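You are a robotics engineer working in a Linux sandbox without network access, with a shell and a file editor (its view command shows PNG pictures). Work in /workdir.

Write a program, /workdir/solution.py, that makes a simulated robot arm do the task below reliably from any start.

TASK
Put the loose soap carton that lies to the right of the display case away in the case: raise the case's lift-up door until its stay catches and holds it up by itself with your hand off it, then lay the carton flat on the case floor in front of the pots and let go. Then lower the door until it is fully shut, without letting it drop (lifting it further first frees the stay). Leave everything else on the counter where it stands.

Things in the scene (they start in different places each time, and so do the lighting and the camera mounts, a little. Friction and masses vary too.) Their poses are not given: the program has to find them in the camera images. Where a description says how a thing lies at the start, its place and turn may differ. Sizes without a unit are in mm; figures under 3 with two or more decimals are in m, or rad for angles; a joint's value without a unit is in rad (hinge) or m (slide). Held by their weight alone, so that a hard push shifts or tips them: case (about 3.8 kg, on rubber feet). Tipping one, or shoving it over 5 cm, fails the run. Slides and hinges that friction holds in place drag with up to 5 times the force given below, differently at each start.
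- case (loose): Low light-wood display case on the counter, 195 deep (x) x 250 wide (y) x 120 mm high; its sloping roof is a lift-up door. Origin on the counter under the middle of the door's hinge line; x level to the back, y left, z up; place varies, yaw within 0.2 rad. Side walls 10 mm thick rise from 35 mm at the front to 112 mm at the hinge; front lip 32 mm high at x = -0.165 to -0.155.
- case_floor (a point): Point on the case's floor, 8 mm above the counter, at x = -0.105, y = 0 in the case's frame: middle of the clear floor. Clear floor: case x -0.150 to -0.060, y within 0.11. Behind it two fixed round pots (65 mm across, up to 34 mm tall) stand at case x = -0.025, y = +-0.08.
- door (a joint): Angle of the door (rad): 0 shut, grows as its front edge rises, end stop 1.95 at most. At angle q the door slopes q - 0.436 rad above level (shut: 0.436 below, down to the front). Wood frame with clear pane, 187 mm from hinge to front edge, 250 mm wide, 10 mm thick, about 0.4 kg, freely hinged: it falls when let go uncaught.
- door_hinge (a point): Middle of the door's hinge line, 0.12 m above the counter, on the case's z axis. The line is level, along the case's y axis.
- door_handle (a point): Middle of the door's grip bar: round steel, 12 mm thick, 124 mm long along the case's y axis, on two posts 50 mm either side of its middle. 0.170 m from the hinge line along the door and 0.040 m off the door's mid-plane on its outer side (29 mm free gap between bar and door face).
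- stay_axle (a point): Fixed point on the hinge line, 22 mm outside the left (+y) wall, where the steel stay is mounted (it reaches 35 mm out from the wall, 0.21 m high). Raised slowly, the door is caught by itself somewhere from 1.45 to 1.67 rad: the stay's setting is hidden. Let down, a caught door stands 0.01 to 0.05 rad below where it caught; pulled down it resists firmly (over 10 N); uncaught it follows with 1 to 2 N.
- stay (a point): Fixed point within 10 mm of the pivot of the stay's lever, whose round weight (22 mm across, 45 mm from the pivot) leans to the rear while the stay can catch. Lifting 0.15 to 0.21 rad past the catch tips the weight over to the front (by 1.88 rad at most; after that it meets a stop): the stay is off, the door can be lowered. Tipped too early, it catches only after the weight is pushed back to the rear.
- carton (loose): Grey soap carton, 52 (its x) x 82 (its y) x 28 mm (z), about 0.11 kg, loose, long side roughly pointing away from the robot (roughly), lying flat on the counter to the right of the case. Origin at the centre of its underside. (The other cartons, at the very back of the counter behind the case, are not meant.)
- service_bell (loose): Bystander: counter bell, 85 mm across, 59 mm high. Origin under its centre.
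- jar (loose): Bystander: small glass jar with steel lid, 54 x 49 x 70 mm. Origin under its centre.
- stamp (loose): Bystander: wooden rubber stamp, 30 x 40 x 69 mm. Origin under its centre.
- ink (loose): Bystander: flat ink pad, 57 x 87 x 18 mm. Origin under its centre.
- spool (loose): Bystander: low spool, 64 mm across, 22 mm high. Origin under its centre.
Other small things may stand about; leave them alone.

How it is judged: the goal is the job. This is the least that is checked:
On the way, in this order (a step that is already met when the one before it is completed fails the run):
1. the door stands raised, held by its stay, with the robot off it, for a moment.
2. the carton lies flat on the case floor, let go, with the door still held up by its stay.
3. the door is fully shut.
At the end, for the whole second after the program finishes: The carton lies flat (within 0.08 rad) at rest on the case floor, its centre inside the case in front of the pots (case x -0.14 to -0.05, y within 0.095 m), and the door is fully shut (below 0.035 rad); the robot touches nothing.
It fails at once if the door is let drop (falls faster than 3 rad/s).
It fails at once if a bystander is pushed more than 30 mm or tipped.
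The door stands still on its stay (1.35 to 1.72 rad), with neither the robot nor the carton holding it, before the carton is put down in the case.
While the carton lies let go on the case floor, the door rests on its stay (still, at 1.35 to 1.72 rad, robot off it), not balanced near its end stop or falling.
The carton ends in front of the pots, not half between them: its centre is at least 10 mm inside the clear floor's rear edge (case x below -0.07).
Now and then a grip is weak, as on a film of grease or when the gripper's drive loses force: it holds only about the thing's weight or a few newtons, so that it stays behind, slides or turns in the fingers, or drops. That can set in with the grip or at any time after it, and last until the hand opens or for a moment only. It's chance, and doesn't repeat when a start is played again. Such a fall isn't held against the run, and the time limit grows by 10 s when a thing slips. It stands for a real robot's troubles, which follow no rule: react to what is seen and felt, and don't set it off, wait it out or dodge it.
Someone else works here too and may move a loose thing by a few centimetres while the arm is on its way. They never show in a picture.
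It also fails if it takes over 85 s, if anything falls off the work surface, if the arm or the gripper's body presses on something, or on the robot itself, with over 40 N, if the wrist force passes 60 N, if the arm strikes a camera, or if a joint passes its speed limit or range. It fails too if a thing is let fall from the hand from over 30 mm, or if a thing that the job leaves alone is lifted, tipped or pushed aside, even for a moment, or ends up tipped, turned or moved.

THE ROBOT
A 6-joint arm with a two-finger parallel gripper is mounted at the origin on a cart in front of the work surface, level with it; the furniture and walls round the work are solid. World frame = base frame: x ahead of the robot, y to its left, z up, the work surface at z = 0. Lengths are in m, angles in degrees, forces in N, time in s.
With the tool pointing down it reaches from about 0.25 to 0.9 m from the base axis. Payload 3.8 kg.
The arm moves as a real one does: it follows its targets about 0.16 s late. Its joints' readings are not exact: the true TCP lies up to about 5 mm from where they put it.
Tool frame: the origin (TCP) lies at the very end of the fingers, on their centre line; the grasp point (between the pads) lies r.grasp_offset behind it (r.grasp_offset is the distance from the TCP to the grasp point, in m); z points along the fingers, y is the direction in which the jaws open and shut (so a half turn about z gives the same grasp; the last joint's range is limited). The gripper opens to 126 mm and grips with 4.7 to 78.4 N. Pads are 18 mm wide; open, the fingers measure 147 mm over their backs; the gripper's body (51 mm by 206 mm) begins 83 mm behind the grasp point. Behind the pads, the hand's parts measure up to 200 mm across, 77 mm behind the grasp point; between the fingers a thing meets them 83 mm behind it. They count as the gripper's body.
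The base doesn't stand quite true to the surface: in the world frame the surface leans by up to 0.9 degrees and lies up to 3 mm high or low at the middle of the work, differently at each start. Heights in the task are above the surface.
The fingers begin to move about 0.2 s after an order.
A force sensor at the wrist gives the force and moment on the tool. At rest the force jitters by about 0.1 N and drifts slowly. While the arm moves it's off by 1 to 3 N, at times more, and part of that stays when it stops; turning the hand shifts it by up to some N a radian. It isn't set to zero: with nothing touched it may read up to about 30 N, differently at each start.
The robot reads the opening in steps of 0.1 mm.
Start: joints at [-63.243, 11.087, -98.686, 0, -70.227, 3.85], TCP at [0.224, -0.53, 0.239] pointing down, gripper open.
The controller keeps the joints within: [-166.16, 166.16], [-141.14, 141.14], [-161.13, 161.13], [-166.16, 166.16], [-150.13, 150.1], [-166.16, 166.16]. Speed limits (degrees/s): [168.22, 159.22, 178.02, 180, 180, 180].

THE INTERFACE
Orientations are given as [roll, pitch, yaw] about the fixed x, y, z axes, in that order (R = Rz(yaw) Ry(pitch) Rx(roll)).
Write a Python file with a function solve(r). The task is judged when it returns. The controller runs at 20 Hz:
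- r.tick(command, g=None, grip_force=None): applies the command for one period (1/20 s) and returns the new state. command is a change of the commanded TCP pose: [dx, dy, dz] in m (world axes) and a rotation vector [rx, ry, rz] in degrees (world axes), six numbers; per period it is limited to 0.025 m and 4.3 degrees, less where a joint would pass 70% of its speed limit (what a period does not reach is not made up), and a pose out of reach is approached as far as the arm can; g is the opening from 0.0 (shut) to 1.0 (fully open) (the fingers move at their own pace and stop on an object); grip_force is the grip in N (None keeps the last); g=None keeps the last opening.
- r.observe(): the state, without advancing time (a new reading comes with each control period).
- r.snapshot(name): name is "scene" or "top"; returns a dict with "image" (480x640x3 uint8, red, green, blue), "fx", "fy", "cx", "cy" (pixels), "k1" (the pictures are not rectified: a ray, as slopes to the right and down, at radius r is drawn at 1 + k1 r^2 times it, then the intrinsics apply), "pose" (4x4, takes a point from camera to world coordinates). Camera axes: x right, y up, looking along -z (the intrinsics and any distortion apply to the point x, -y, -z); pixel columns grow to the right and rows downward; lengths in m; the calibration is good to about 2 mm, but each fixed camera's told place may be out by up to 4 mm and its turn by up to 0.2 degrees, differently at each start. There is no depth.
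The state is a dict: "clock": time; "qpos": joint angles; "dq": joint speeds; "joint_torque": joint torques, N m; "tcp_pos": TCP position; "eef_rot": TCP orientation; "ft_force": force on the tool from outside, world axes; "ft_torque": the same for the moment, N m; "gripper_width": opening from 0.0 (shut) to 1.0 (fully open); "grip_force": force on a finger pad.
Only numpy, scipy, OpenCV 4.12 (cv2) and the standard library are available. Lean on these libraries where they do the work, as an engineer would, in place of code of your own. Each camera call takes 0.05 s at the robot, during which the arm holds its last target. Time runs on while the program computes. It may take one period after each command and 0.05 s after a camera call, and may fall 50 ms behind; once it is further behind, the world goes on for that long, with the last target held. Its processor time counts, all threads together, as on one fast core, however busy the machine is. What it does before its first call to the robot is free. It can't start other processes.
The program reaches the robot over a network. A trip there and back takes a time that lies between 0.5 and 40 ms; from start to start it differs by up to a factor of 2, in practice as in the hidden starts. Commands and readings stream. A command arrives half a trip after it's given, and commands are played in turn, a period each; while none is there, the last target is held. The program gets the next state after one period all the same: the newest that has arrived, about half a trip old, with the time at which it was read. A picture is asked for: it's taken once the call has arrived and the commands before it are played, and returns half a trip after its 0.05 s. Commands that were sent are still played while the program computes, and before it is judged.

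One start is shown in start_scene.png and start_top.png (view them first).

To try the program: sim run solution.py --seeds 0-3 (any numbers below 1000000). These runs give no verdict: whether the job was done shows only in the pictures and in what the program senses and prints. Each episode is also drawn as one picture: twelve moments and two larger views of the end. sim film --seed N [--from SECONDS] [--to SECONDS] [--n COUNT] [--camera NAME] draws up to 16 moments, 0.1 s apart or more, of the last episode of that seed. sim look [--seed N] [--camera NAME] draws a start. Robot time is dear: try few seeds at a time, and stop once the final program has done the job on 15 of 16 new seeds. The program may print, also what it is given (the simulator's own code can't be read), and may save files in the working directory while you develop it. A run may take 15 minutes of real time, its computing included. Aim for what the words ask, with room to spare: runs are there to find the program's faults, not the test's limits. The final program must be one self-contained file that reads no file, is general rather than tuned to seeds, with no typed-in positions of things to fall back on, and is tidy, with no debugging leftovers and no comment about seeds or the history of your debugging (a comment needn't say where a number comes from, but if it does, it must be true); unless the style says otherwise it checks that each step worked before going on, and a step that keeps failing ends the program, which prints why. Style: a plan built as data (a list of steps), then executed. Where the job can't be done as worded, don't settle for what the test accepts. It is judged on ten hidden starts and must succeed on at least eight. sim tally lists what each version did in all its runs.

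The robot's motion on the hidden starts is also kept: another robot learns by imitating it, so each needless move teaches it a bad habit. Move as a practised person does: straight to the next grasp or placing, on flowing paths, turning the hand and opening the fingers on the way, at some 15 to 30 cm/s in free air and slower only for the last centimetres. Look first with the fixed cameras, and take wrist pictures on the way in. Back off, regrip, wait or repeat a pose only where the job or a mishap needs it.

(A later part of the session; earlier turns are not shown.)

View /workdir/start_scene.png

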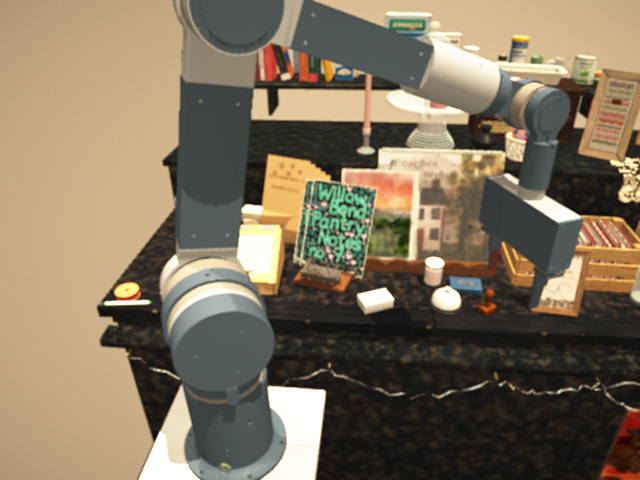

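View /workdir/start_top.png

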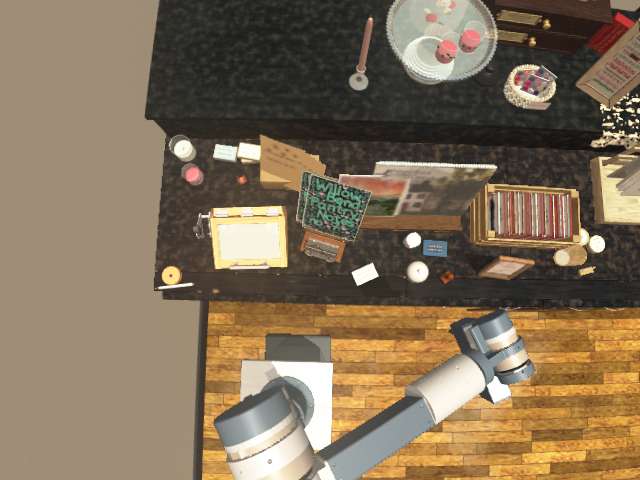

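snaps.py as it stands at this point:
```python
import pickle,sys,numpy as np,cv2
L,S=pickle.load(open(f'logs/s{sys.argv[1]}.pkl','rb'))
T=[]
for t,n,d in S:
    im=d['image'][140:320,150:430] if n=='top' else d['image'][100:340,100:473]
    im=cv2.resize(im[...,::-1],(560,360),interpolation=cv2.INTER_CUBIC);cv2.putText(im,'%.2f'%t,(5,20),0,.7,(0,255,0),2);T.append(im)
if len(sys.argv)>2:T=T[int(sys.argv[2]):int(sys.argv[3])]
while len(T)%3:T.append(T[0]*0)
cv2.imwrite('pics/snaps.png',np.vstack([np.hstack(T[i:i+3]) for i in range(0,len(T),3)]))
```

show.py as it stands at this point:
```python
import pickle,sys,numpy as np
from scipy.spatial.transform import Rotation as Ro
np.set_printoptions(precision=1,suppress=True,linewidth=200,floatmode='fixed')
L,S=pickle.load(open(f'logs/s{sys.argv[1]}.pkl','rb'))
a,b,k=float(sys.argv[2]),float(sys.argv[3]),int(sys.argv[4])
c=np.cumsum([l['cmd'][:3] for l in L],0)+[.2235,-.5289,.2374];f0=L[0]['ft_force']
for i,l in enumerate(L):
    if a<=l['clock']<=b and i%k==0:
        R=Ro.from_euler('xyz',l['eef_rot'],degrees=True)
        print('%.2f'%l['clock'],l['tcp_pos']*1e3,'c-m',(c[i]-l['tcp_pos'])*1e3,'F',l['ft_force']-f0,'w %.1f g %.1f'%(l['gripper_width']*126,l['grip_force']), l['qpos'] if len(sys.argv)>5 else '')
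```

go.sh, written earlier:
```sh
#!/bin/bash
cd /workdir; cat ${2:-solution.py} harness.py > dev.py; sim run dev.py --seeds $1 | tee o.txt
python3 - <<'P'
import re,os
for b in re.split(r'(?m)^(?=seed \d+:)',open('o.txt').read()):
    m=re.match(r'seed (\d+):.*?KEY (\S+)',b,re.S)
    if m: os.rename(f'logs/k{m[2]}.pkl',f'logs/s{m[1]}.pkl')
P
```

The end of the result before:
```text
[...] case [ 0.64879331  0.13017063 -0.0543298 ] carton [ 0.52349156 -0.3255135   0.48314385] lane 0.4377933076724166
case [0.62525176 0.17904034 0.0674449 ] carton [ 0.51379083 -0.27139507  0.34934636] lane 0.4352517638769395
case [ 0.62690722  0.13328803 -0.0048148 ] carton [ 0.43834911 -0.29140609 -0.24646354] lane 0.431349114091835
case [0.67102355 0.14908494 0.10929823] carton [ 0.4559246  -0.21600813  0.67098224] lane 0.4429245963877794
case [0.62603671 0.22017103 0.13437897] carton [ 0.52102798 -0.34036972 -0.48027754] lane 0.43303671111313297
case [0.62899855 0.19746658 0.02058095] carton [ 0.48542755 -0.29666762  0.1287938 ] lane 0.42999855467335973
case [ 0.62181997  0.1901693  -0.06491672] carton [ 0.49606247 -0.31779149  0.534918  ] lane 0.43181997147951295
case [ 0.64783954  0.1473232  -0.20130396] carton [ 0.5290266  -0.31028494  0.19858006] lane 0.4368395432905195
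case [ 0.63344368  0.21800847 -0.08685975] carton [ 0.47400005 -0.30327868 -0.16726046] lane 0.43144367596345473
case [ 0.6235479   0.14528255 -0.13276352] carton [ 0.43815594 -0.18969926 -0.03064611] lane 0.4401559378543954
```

```bash
cd /workdir; ./go.sh 0,2,3,4 | grep -v -e '^    \[[0-9.]*\] [a-z_]*$' -e KEY
```

```text
seed 0: ran (29.89 s, 0.05 s of it while the program computed)
  peaks (forces smoothed over 0.04 s; joint_speed as a share of its limit): {'wrist_N': 18.15, 'joint_speed': 0.47}
  printed:
    [0.00] case [0.6519 0.1284 0.0224] carton [ 0.4318 -0.3405  0.0943] lane 0.43382288706776934
    [3.13] case seen (array([ 0.0001, -0.0002,  0.0003]), array([0.8652, 0.8633], dtype=float32))
    [3.71] case seen (array([0.0002, 0.    , 0.0003]), array([0.8769, 0.8769], dtype=float32))
    [10.83] probe 1.583999999999999 9.794306837302775 0.012853677869372224
    [10.88] rest 1.595999999999999
    [14.13] carton seen [ 0.0001  0.0003 -0.0025]
    [14.81] carton seen [ 0.0002  0.0006 -0.0147]
    [15.59] carton width 0.08179613189600506
    [16.94] pane [0.]
    [16.94] case seen (array([-0.0008,  0.0071,  0.007 ]), array([0.8484, 0.853 ], dtype=float32))
    [19.07] touch 0.004385640117111431
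    [20.02] laid (array([-0.1003, -0.0002,  0.    ]), np.float64(0.05658927404545046), array([0.9254], dtype=float32))
    [21.49] case seen (array([-0.0008, -0.0027,  0.0102]), array([0.6077, 0.5309], dtype=float32))
    [23.87] lifted True 1.8859999999999986
    [27.22] seated True -0.00902857142857167
    [28.37] case seen (array([ 0.0002, -0.0004,  0.0034]), array([0.8666, 0.8648], dtype=float32))
    [28.37] pane [0.8914]
    [28.37] Done: the carton is in the case and the door is shut.
seed 2: ran (27.38 s, 0.06 s of it while the program computed)
  peaks (forces smoothed over 0.04 s; joint_speed as a share of its limit): {'wrist_N': 21.55, 'joint_speed': 0.45}; upsets: ['case was moved 19 mm at 3.4 s']
  printed:
    [0.00] case [0.6616 0.1435 0.0887] carton [ 0.4595 -0.2808 -0.2384] lane 0.4405209316591803
    [3.18] case seen (array([ 0.0002, -0.0001, -0.0007]), array([0.8688, 0.8676], dtype=float32))
    [3.75] case seen (array([ 0.0163, -0.0083,  0.0032]), array([0.86  , 0.0087], dtype=float32))
    [4.17] case seen (array([0.0002, 0.0001, 0.0009]), array([0.8765, 0.8777], dtype=float32))
    [4.73] case seen (array([ 0.0003,  0.0003, -0.0006]), array([0.8851, 0.8864], dtype=float32))
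    [8.90] probe 1.4779999999999995 9.400494202588677 0.011814996829422955
    [8.95] rest 1.4899999999999995
    [11.95] carton seen [-0.0001 -0.0002  0.0148]
    [12.62] carton seen [-0.0001 -0.0003  0.0149]
    [13.33] carton width 0.08179613189600506
    [14.48] pane [-0.0483]
    [14.48] case seen (array([-0.001 ,  0.0065,  0.0002]), array([0.8574, 0.8099], dtype=float32))
    [16.65] touch 0.004345366350765236
    [17.60] laid (array([-0.091 ,  0.0009,  0.    ]), np.float64(0.007773415650429466), array([0.6672], dtype=float32))
    [19.02] case seen (array([-0.0011,  0.0073, -0.0092]), array([0.6027, 0.6073], dtype=float32))
    [21.38] lifted True 1.7799999999999994
    [24.73] seated True -0.025180952380952477
    [25.88] case seen (array([0.0003, 0.0002, 0.0004]), array([0.8423, 0.8438], dtype=float32))
    [25.88] pane [0.8254]
    [25.88] Done: the carton is in the case and the door is shut.
seed 3: ran (27.91 s, 0.07 s of it while the program computed)
  peaks (forces smoothed over 0.04 s; joint_speed as a share of its limit): {'wrist_N': 17.95, 'joint_speed': 0.48}; upsets: ['case was moved 25 mm at 2.7 s']
  printed:
    [0.00] case [0.6242 0.1395 0.0366] carton [ 0.4672 -0.342  -0.1823] lane 0.43418594023512863
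    [3.16] case seen (array([-0.0123,  0.0215, -0.0023]), array([0.8371, 0.1883], dtype=float32))
    [3.53] case seen (array([-0.0004, -0.0001, -0.0008]), array([0.8348, 0.834 ], dtype=float32))
    [4.11] case seen (array([-0.0004,  0.    ,  0.0001]), array([0.8579, 0.8565], dtype=float32))
    [8.73] probe 1.4059999999999993 9.608118854378688 0.011814996829422955
    [8.78] rest 1.4179999999999993
    [11.98] carton seen [-0.      0.      0.0003]
    [12.66] carton seen [ 0.0003 -0.0004 -0.0005]
    [13.39] carton width 0.0816662967660114
    [14.94] pane [0.254]
    [14.94] case seen (array([-0.0036,  0.0088,  0.0072]), array([0.7342, 0.7232], dtype=float32))
    [17.07] touch 0.0026279620288888715
    [18.07] laid (array([-0.1078, -0.0051,  0.    ]), np.float64(0.005352714879803246), array([0.865], dtype=float32))
    [19.50] case seen (array([-0.001 ,  0.0038, -0.0383]), array([0.6823, 0.4191], dtype=float32))
    [21.88] lifted True 1.707999999999999
    [25.27] seated True -0.04354595494509261
    [26.38] case seen (array([-0.0023, -0.0012,  0.0026]), array([0.8336, 0.8058], dtype=float32))
    [26.38] pane [0.7907]
    [26.38] Done: the carton is in the case and the door is shut.
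seed 4: ran (30.95 s, 0.07 s of it while the program computed)
  peaks (forces smoothed over 0.04 s; joint_speed as a share of its limit): {'wrist_N': 18.18, 'joint_speed': 0.63}
  printed:
    [0.00] case [0.6662 0.1963 0.0781] carton [ 0.4913 -0.3144  0.563 ] lane 0.4272918724101136
    [3.34] case seen (array([-0.    ,  0.    ,  0.0008]), array([0.8705, 0.871 ], dtype=float32))
    [3.90] case seen (array([-0.    ,  0.    ,  0.0001]), array([0.8772, 0.8767], dtype=float32))
    [4.82] centre 0.01882609384908053 [11.3996 -6.7654  0.6561]
    [11.62] probe 1.5359999999999991 10.291641998858848 0.011814996829422955
    [11.67] rest 1.5479999999999992
    [15.02] carton seen [-0.0006 -0.0001  0.0122]
    [15.68] carton seen [-0.0052 -0.0028 -0.0527]
    [16.45] carton width 0.08179613189600506
    [18.10] pane [0.034]
    [18.10] case seen (array([-0.0016,  0.0099, -0.0019]), array([0.7324, 0.6835], dtype=float32))
    [20.47] touch -0.0009902768635701165
    [21.47] laid (array([-0.1071, -0.0014,  0.    ]), np.float64(-0.0020568787714949077), array([0.9765], dtype=float32))
    [22.88] case seen (array([-0.0021,  0.0105,  0.0051]), array([0.6786, 0.5805], dtype=float32))
    [25.19] lifted True 1.837999999999999
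    [28.34] seated True 0.015657142857142686
    [29.44] case seen (array([-0.0004, -0.    , -0.0012]), array([0.8267, 0.8286], dtype=float32))
    [29.44] pane [0.7124]
    [29.44] Done: the carton is in the case and the door is shut.
seed 0 drawn, picture: /workdir/pics/film_27_0.png
seed 2 drawn, picture: /workdir/pics/film_27_2.png
seed 3 drawn, picture: /workdir/pics/film_27_3.png
seed 4 drawn, picture: /workdir/pics/film_27_4.png
4 run
```

```bash
cd /workdir; python3 snaps.py 2; python3 show.py 3 24.4 26 1; python3 show.py 0 26.5 27.6 1
```

View /workdir/pics/snaps.png

View /workdir/pics/film_27_3.png

```text
24.43 [445.1 155.0  94.2] c-m [  1.3   0.4 -16.3] F [-9.7  2.7 -1.6] w 11.7 g 5.0 
24.48 [445.4 155.1  90.3] c-m [  1.3   0.3 -14.4] F [-7.8  0.8 -2.4] w 11.7 g 5.0 
24.52 [445.7 155.3  86.8] c-m [  1.3   0.2 -12.5] F [-4.2 -2.2 -1.8] w 11.7 g 5.0 
24.57 [446.0 155.4  83.9] c-m [  1.3   0.0 -11.0] F [-3.2 -5.1 -1.4] w 11.7 g 5.0 
24.62 [446.3 155.6  81.4] c-m [ 1.3 -0.2 -9.9] F [-1.4 -7.6 -1.4] w 11.7 g 5.0 
24.68 [446.5 155.9  79.1] c-m [ 1.3 -0.4 -9.0] F [ 1.4 -9.9 -1.6] w 11.7 g 5.0 
24.73 [446.8 156.1  77.3] c-m [ 1.4 -0.7 -8.6] F [  0.8 -10.1  -1.8] w 11.7 g 5.0 
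24.77 [447.0 156.4  75.7] c-m [ 1.4 -0.9 -8.4] F [  1.1 -10.7  -1.5] w 11.7 g 5.0 
24.82 [447.3 156.6  74.3] c-m [ 1.5 -1.1 -8.4] F [-0.0 -9.3 -2.5] w 11.7 g 5.0 
24.88 [447.6 156.7  72.9] c-m [ 1.5 -1.2 -8.4] F [-0.6 -9.2 -1.5] w 11.7 g 5.0 
24.93 [447.8 156.7  71.6] c-m [ 1.6 -1.2 -8.3] F [-0.7 -8.9 -1.8] w 11.7 g 5.0 
24.98 [448.1 156.8  70.2] c-m [ 1.6 -1.3 -8.3] F [-1.6 -7.5 -1.9] w 11.7 g 5.0 
25.02 [448.4 156.9  68.8] c-m [ 1.6 -1.3 -8.2] F [-1.9 -7.3 -1.7] w 11.7 g 5.0 
25.07 [448.7 156.9  67.4] c-m [ 1.6 -1.4 -7.9] F [-2.7 -7.2 -2.5] w 11.7 g 5.0 
25.12 [449.0 157.0  66.1] c-m [ 1.5 -1.4 -7.3] F [-3.0 -6.3 -3.1] w 11.7 g 5.0 
25.18 [449.3 157.0  64.8] c-m [ 1.4 -1.4 -6.6] F [-2.8 -6.1 -2.4] w 11.7 g 5.0 
25.23 [449.7 157.2  63.8] c-m [ 1.0 -1.6 -5.8] F [-7.8 -3.5  5.0] w 11.7 g 5.0 
25.27 [450.1 157.6  63.0] c-m [-0.1 -2.0 -2.4] F [-7.4 -3.0  3.4] w 11.3 g 4.6 
25.32 [450.3 157.8  62.4] c-m [-0.3 -2.2 -1.8] F [-6.8 -2.2  3.8] w 11.0 g 4.5 
25.38 [450.3 157.8  62.3] c-m [-0.3 -2.2 -1.7] F [-6.1 -2.6  3.7] w 11.0 g 4.5 
25.43 [450.3 157.8  62.3] c-m [-0.3 -2.2 -1.7] F [-6.4 -2.4  4.0] w 11.0 g 4.5 
25.48 [450.3 157.8  62.3] c-m [-0.3 -2.2 -1.7] F [-6.0 -2.7  4.0] w 11.0 g 4.5 
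25.52 [450.4 157.9  62.3] c-m [-0.4 -2.3 -1.7] F [-0.6 -0.9 -0.1] w 12.7 g 0.0 
25.57 [450.3 157.8  62.3] c-m [-0.3 -2.3 -1.7] F [-1.6 -1.0 -0.5] w 20.1 g 0.0 
25.62 [450.4 157.8  62.3] c-m [-0.6 -2.3 -1.2] F [-1.1 -1.1 -0.0] w 27.7 g 0.0 
25.68 [450.4 157.8  62.3] c-m [-1.3 -2.3  0.3] F [-0.7 -1.0  0.1] w 30.5 g 0.0 
25.73 [450.2 157.6  62.2] c-m [-2.4 -2.1  3.4] F [-1.3 -0.8 -0.3] w 31.4 g 0.0 
25.77 [449.8 157.4  62.0] c-m [-4.0 -2.0  7.9] F [-1.0 -0.1 -0.2] w 31.8 g 0.0 
25.82 [448.8 156.2  62.4] c-m [-5.5 -0.9 13.3] F [-0.5 -0.8 -0.7] w 31.9 g 0.0 
25.88 [447.6 154.3  64.2] c-m [-7.3  0.9 18.4] F [-1.5 -0.8 -0.5] w 31.9 g 0.0 
25.93 [446.2 152.5  67.7] c-m [-9.2  2.6 22.1] F [-0.5 -1.7 -0.9] w 31.9 g 0.0 
25.98 [444.5 151.4  72.9] c-m [-10.8   3.6  24.3] F [-0.6 -1.7 -2.3] w 31.9 g 0.0 
26.52 [485.1 122.1  98.9] c-m [  0.6   2.6 -17.2] F [-6.8 -1.3 -2.2] w 10.9 g 5.0 
26.57 [485.4 122.2  94.6] c-m [  0.8   2.6 -15.7] F [-5.8 -3.2 -2.4] w 10.9 g 5.0 
26.62 [485.8 122.3  90.5] c-m [  0.8   2.5 -13.9] F [-5.8 -3.1 -1.4] w 10.9 g 5.0 
26.67 [486.1 122.4  86.9] c-m [  0.8   2.4 -12.0] F [-2.8 -5.1 -1.3] w 10.9 g 5.0 
26.72 [486.5 122.6  83.7] c-m [  0.6   2.2 -10.3] F [-2.4 -9.0 -1.9] w 10.9 g 5.0 
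26.77 [486.8 122.7  80.9] c-m [ 0.6  2.1 -8.9] F [ -0.3 -12.4  -2.1] w 10.9 g 5.0 
26.82 [487.1 122.9  78.5] c-m [ 0.6  1.9 -7.9] F [  0.3 -14.4  -1.8] w 10.9 g 5.0 
26.87 [487.4 123.1  76.5] c-m [ 0.6  1.7 -7.3] F [  0.6 -14.7  -1.8] w 10.9 g 5.0 
26.92 [487.7 123.4  74.9] c-m [ 0.6  1.5 -7.1] F [  1.4 -14.8  -1.8] w 10.9 g 5.0 
26.97 [487.9 123.6  73.5] c-m [ 0.7  1.2 -7.1] F [  0.7 -15.6  -1.2] w 10.9 g 5.0 
27.02 [488.2 123.9  72.2] c-m [ 0.7  1.0 -7.1] F [  1.5 -16.3  -1.0] w 10.9 g 5.0 
27.07 [488.4 124.2  70.8] c-m [ 0.8  0.7 -7.1] F [  2.7 -15.6  -1.5] w 10.9 g 5.0 
27.12 [488.7 124.5  69.5] c-m [ 0.9  0.4 -7.1] F [  2.7 -15.2  -1.8] w 10.9 g 5.0 
27.17 [489.1 125.0  68.3] c-m [ 0.8 -0.1 -7.2] F [ -5.2 -11.4   7.0] w 10.9 g 5.0 
27.22 [489.6 125.7  67.2] c-m [-1.0 -0.9 -0.7] F [-6.5 -9.5  7.1] w 10.9 g 5.0 
27.27 [490.0 126.2  66.1] c-m [-1.4 -1.4  0.4] F [-3.4 -8.7  7.6] w 10.9 g 5.0 
27.32 [490.1 126.3  65.8] c-m [-1.5 -1.5  0.6] F [-1.6 -8.4  7.6] w 10.9 g 5.0 
27.37 [490.1 126.3  65.8] c-m [-1.5 -1.5  0.6] F [-1.6 -8.6  7.7] w 10.9 g 5.0 
27.42 [490.1 126.3  65.8] c-m [-1.5 -1.5  0.6] F [-1.7 -8.6  8.1] w 10.9 g 5.0 
27.47 [489.9 126.2  65.6] c-m [-1.3 -1.4  0.8] F [-2.3 -5.7 -0.4] w 12.6 g 0.0 
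27.52 [489.7 126.3  65.6] c-m [-1.1 -1.5  0.9] F [-1.1 -5.4  0.1] w 20.0 g 0.0 
27.57 [489.5 126.3  65.7] c-m [-1.1 -1.4  1.3] F [-1.7 -6.1 -0.2] w 27.7 g 0.0
```

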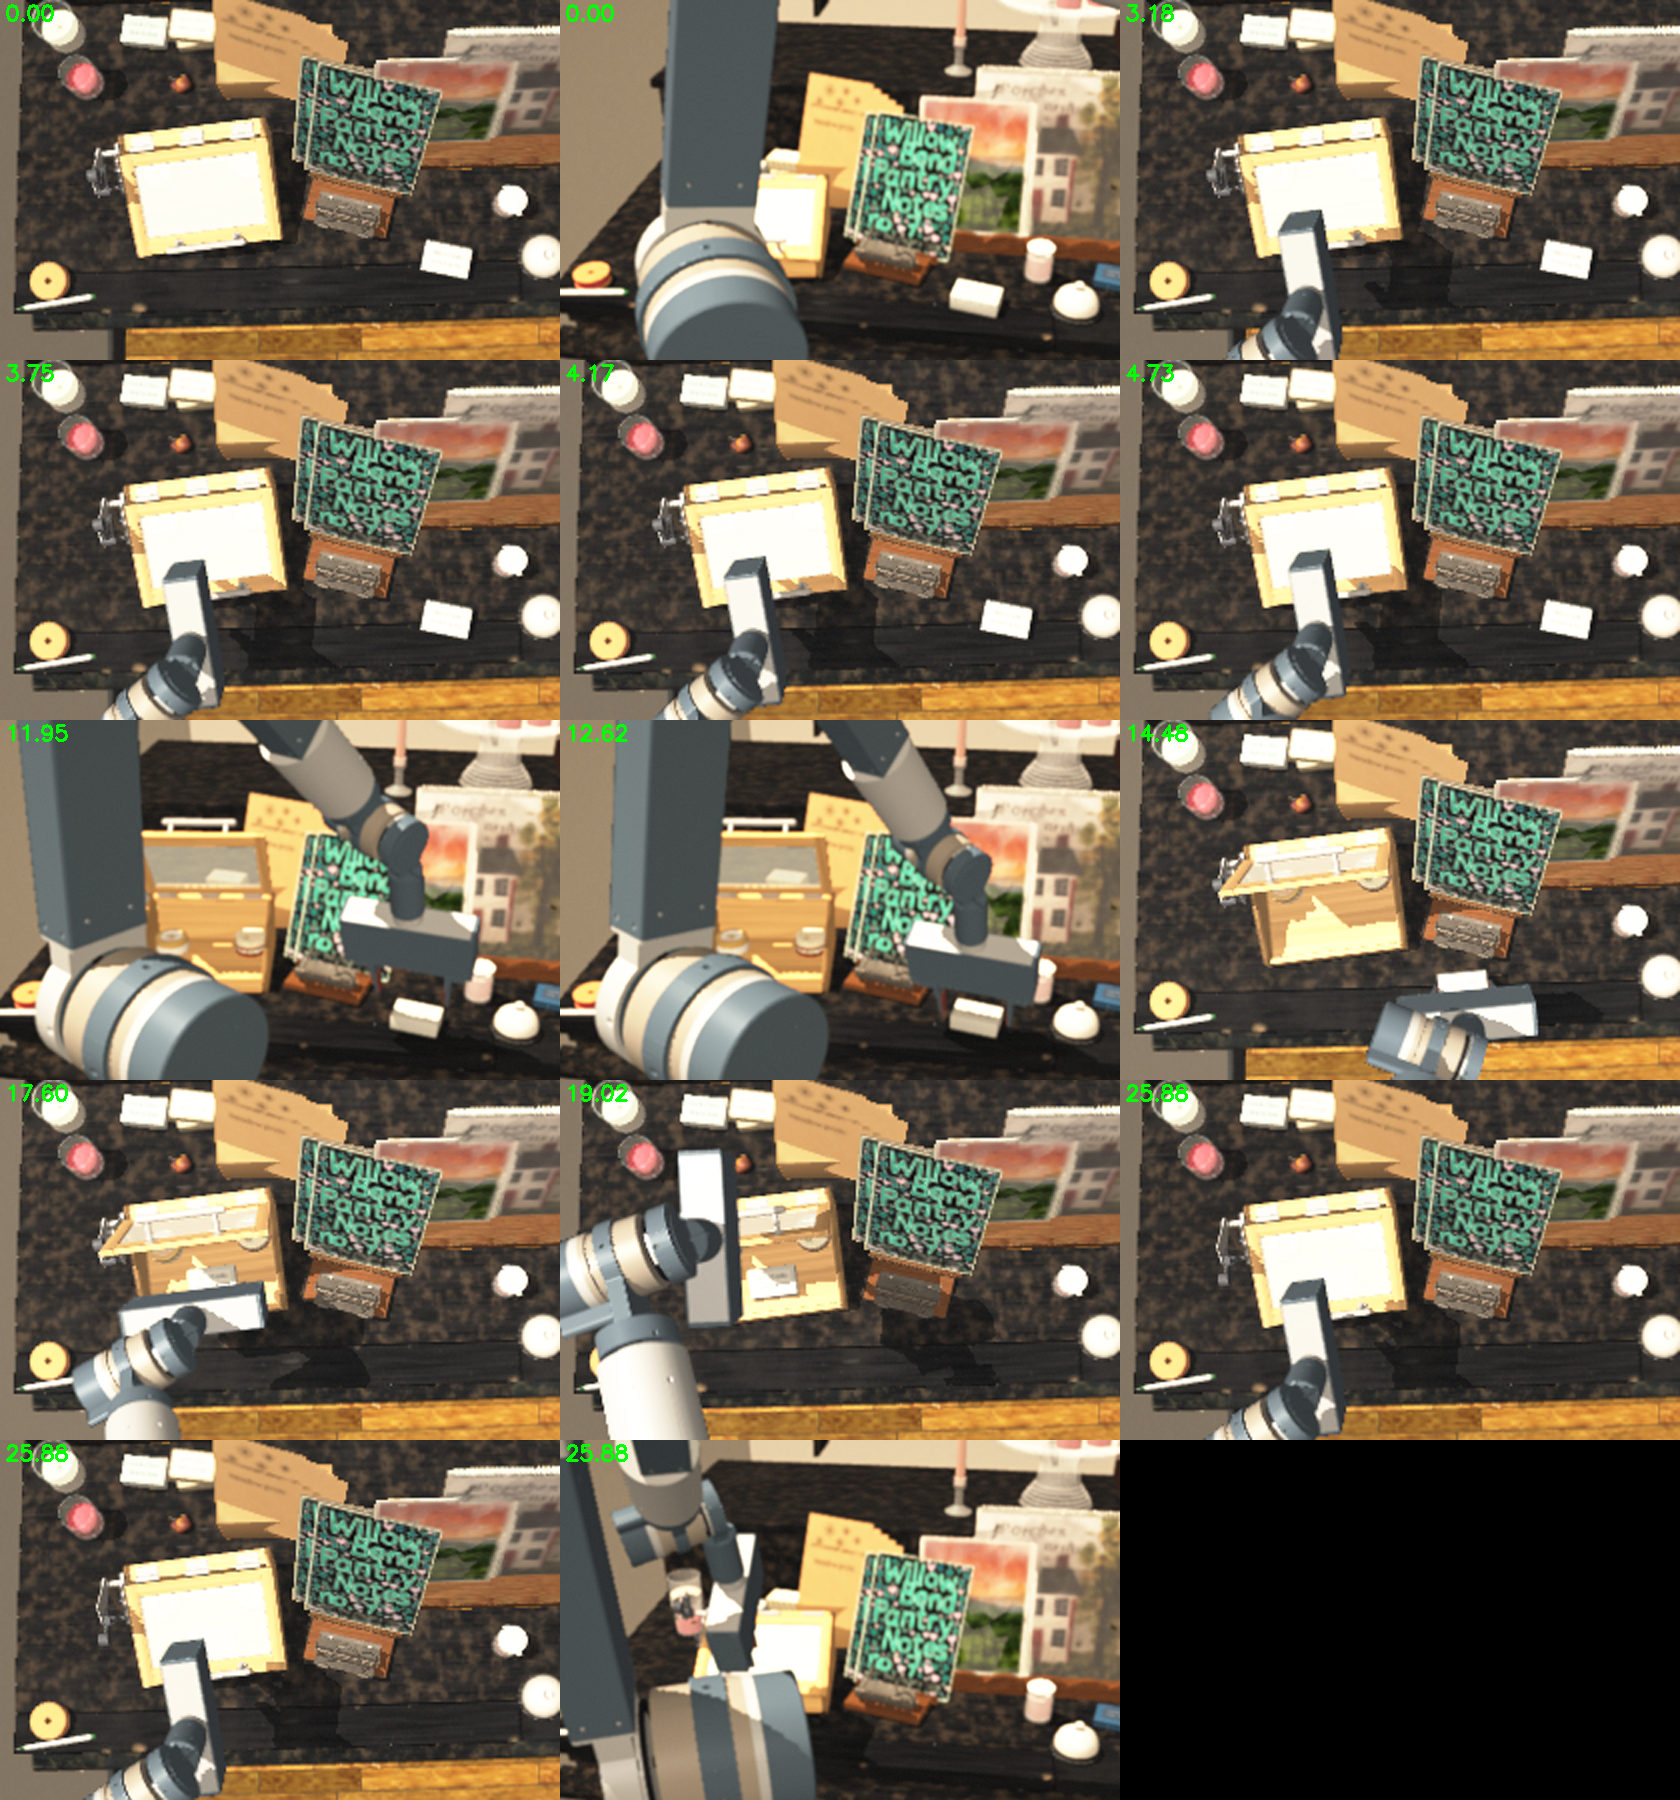

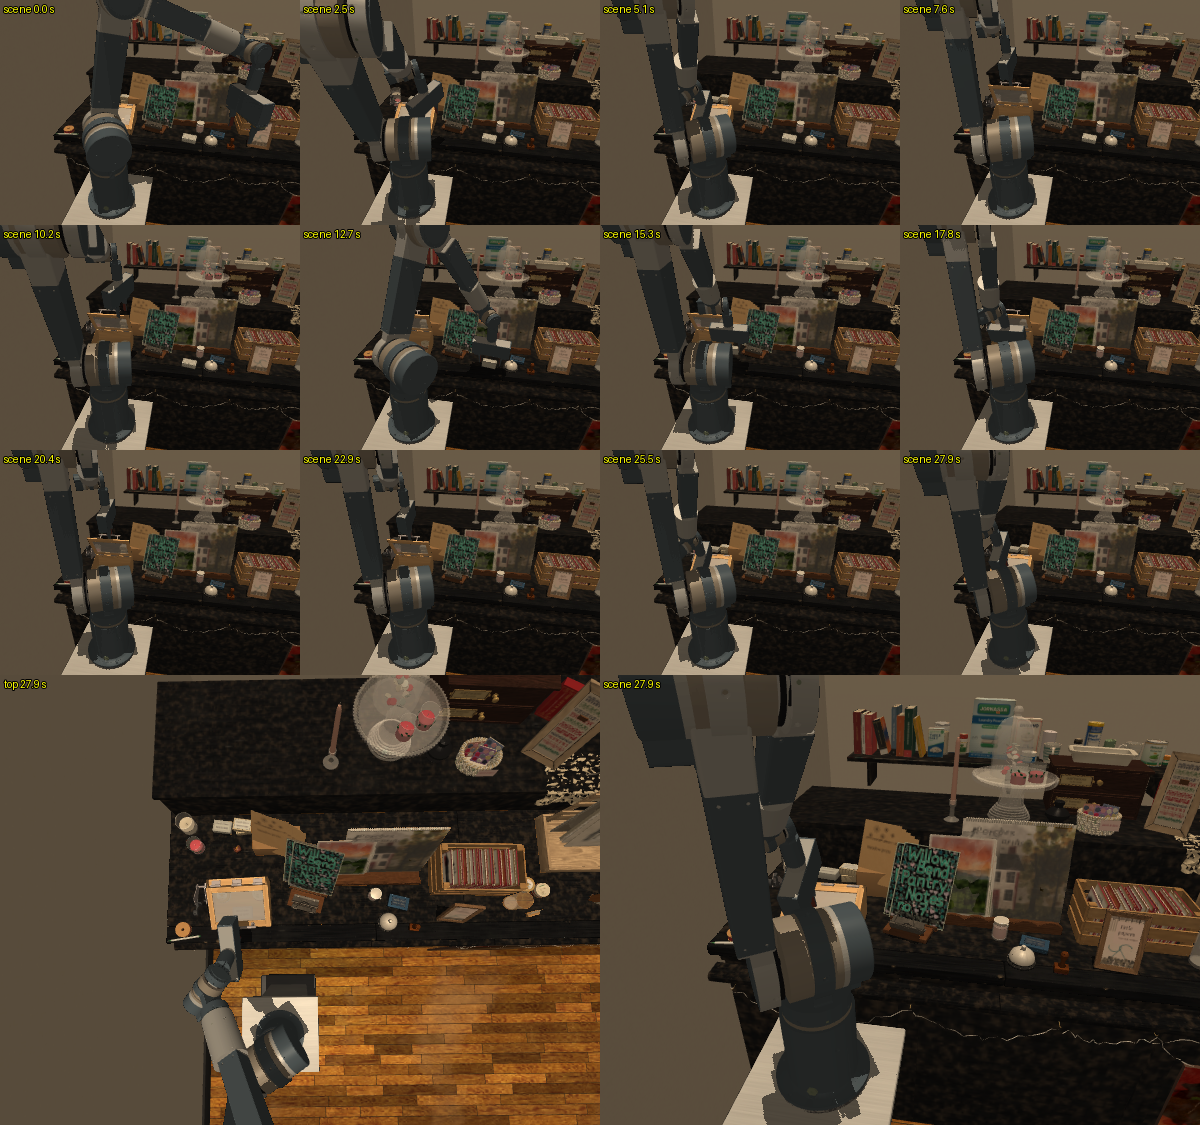

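```bash
cd /workdir; cat > an.py <<'E'
from work import *
import pickle,sys
np.set_printoptions(precision=3,suppress=True,linewidth=200)
lim=np.array([168.22,159.22,178.02,180,180,180])
for s in sys.argv[1:]:
    L,S=pickle.load(open(f'logs/s{s}.pkl','rb'))
    q=np.array([l['qpos'] for l in L]);dq=abs(np.array([l['dq'] for l in L]))/lim;t=np.array([l['clock'] for l in L])
    c=np.cumsum([l['cmd'][:3] for l in L],0)+[.2235,-.5289,.2374]
    print(s,'qmin',q.min(0).round(),'qmax',q.max(0).round(),'dq',dq.max(0).round(2),'at',t[dq.max(1).argmax()].round(1),'c-m',(c[-1]-L[-1]['tcp_pos']).round(4))
    tops=[(t,Picture(d)) for t,n,d in S if n=='top']
    case=tops[-1][1].find(case_outline(True),(.65,0,0),(.2,.45,.2),(.012,.012,.1))
    for tt,P in tops:
        if tt>10 and P.match(outline(*PANE_EDGES),case,.007)[0]<.5:
            qs=np.arange(1.3,1.8,.004)
            pts=lambda d:to_world(case,np.array([[door_point(a+d,.17,y,.04) for y in np.linspace(-.058,.058,20)] for a in qs]))
            v=(2*P.sample(pts(0),P.whiteness)-P.sample(pts(.05),P.whiteness)-P.sample(pts(-.05),P.whiteness)).mean(1)
            cen=(*to_world(case,(FLOOR_X,0,0))[:2],case[2]);o=[]
            im=P.shot['image'].astype('f4')
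            for w in (P.whiteness,255*im.min(2)/(im.max(2)+1)):
                P.whiteness=w;k=P.find(carton_outline(FLOOR_Z),cen,(.049,.077,.6),(.007,.007,.2))
                o.append(None if k is None else (to_local(case,np.array([*k[:2],0]))[:2],P.match(carton_outline(FLOOR_Z),k)))
            print('   t %.1f door %.3f (%.0f)'%(tt,qs[v.argmax()],v.max()),o)
E
python3 an.py 0 2 3 4
```

```text
0 qmin [ -63.  -25. -142.  -29.  -70.  -75.] qmax [ 26.  19. -91.  30. -19.  38.] dq [0.29 0.24 0.21 0.22 0.21 0.47] at 20.5 c-m [-0.004  0.003  0.002]
   t 16.9 door 1.644 (186) [(array([-0.141, -0.073]), array([0.551], dtype=float32)), None]
   t 20.0 door 1.644 (186) [(array([-0.1,  0. ]), array([0.939], dtype=float32)), (array([-0.103,  0.   ]), array([0.742], dtype=float32))]
   t 21.5 door 1.660 (122) [(array([-0.105,  0.001]), array([0.953], dtype=float32)), (array([-0.105,  0.   ]), array([0.954], dtype=float32))]
2 qmin [ -63.  -24. -141.  -23.  -70.  -79.] qmax [ 24.  18. -90.  18. -17.  26.] dq [0.28 0.23 0.21 0.16 0.21 0.45] at 19.0 c-m [-0.004 -0.     0.   ]
   t 14.5 door 1.608 (175) [(array([-0.143, -0.074]), array([0.75], dtype=float32)), (array([-0.141, -0.074]), array([0.619], dtype=float32))]
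   t 17.6 door 1.608 (175) [(array([-0.091,  0.   ]), array([0.671], dtype=float32)), (array([-0.105, -0.001]), array([0.571], dtype=float32))]
   t 19.0 door 1.608 (88) [(array([-0.106, -0.   ]), array([0.936], dtype=float32)), (array([-0.107, -0.001]), array([0.963], dtype=float32))]
3 qmin [ -63.  -28. -144.  -36.  -70.  -70.] qmax [ 34.  20. -99.  23. -18.  49.] dq [0.31 0.25 0.22 0.2  0.21 0.48] at 19.4 c-m [-0.004  0.004  0.008]
   t 14.9 door 1.664 (179) [None, None]
   t 18.1 door 1.664 (180) [(array([-0.105, -0.004]), array([0.862], dtype=float32)), (array([-0.105, -0.004]), array([0.809], dtype=float32))]
   t 19.5 door 1.664 (118) [(array([-0.14 , -0.073]), array([0.595], dtype=float32)), (array([-0.106, -0.005]), array([0.916], dtype=float32))]
4 qmin [ -63.  -25. -141.  -30.  -70.  -94.] qmax [ 32.  26. -87.  29. -19.  41.] dq [0.33 0.23 0.23 0.28 0.2  0.63] at 17.8 c-m [-0.006  0.001  0.004]
   t 18.1 door 1.640 (186) [(array([-0.14 , -0.072]), array([0.721], dtype=float32)), (array([-0.139, -0.071]), array([0.7], dtype=float32))]
   t 21.5 door 1.640 (185) [(array([-0.107, -0.002]), array([0.977], dtype=float32)), (array([-0.107, -0.003]), array([0.876], dtype=float32))]
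   t 22.9 door 1.636 (94) [(array([-0.107, -0.001]), array([0.931], dtype=float32)), (array([-0.108, -0.003]), array([0.94], dtype=float32))]
```

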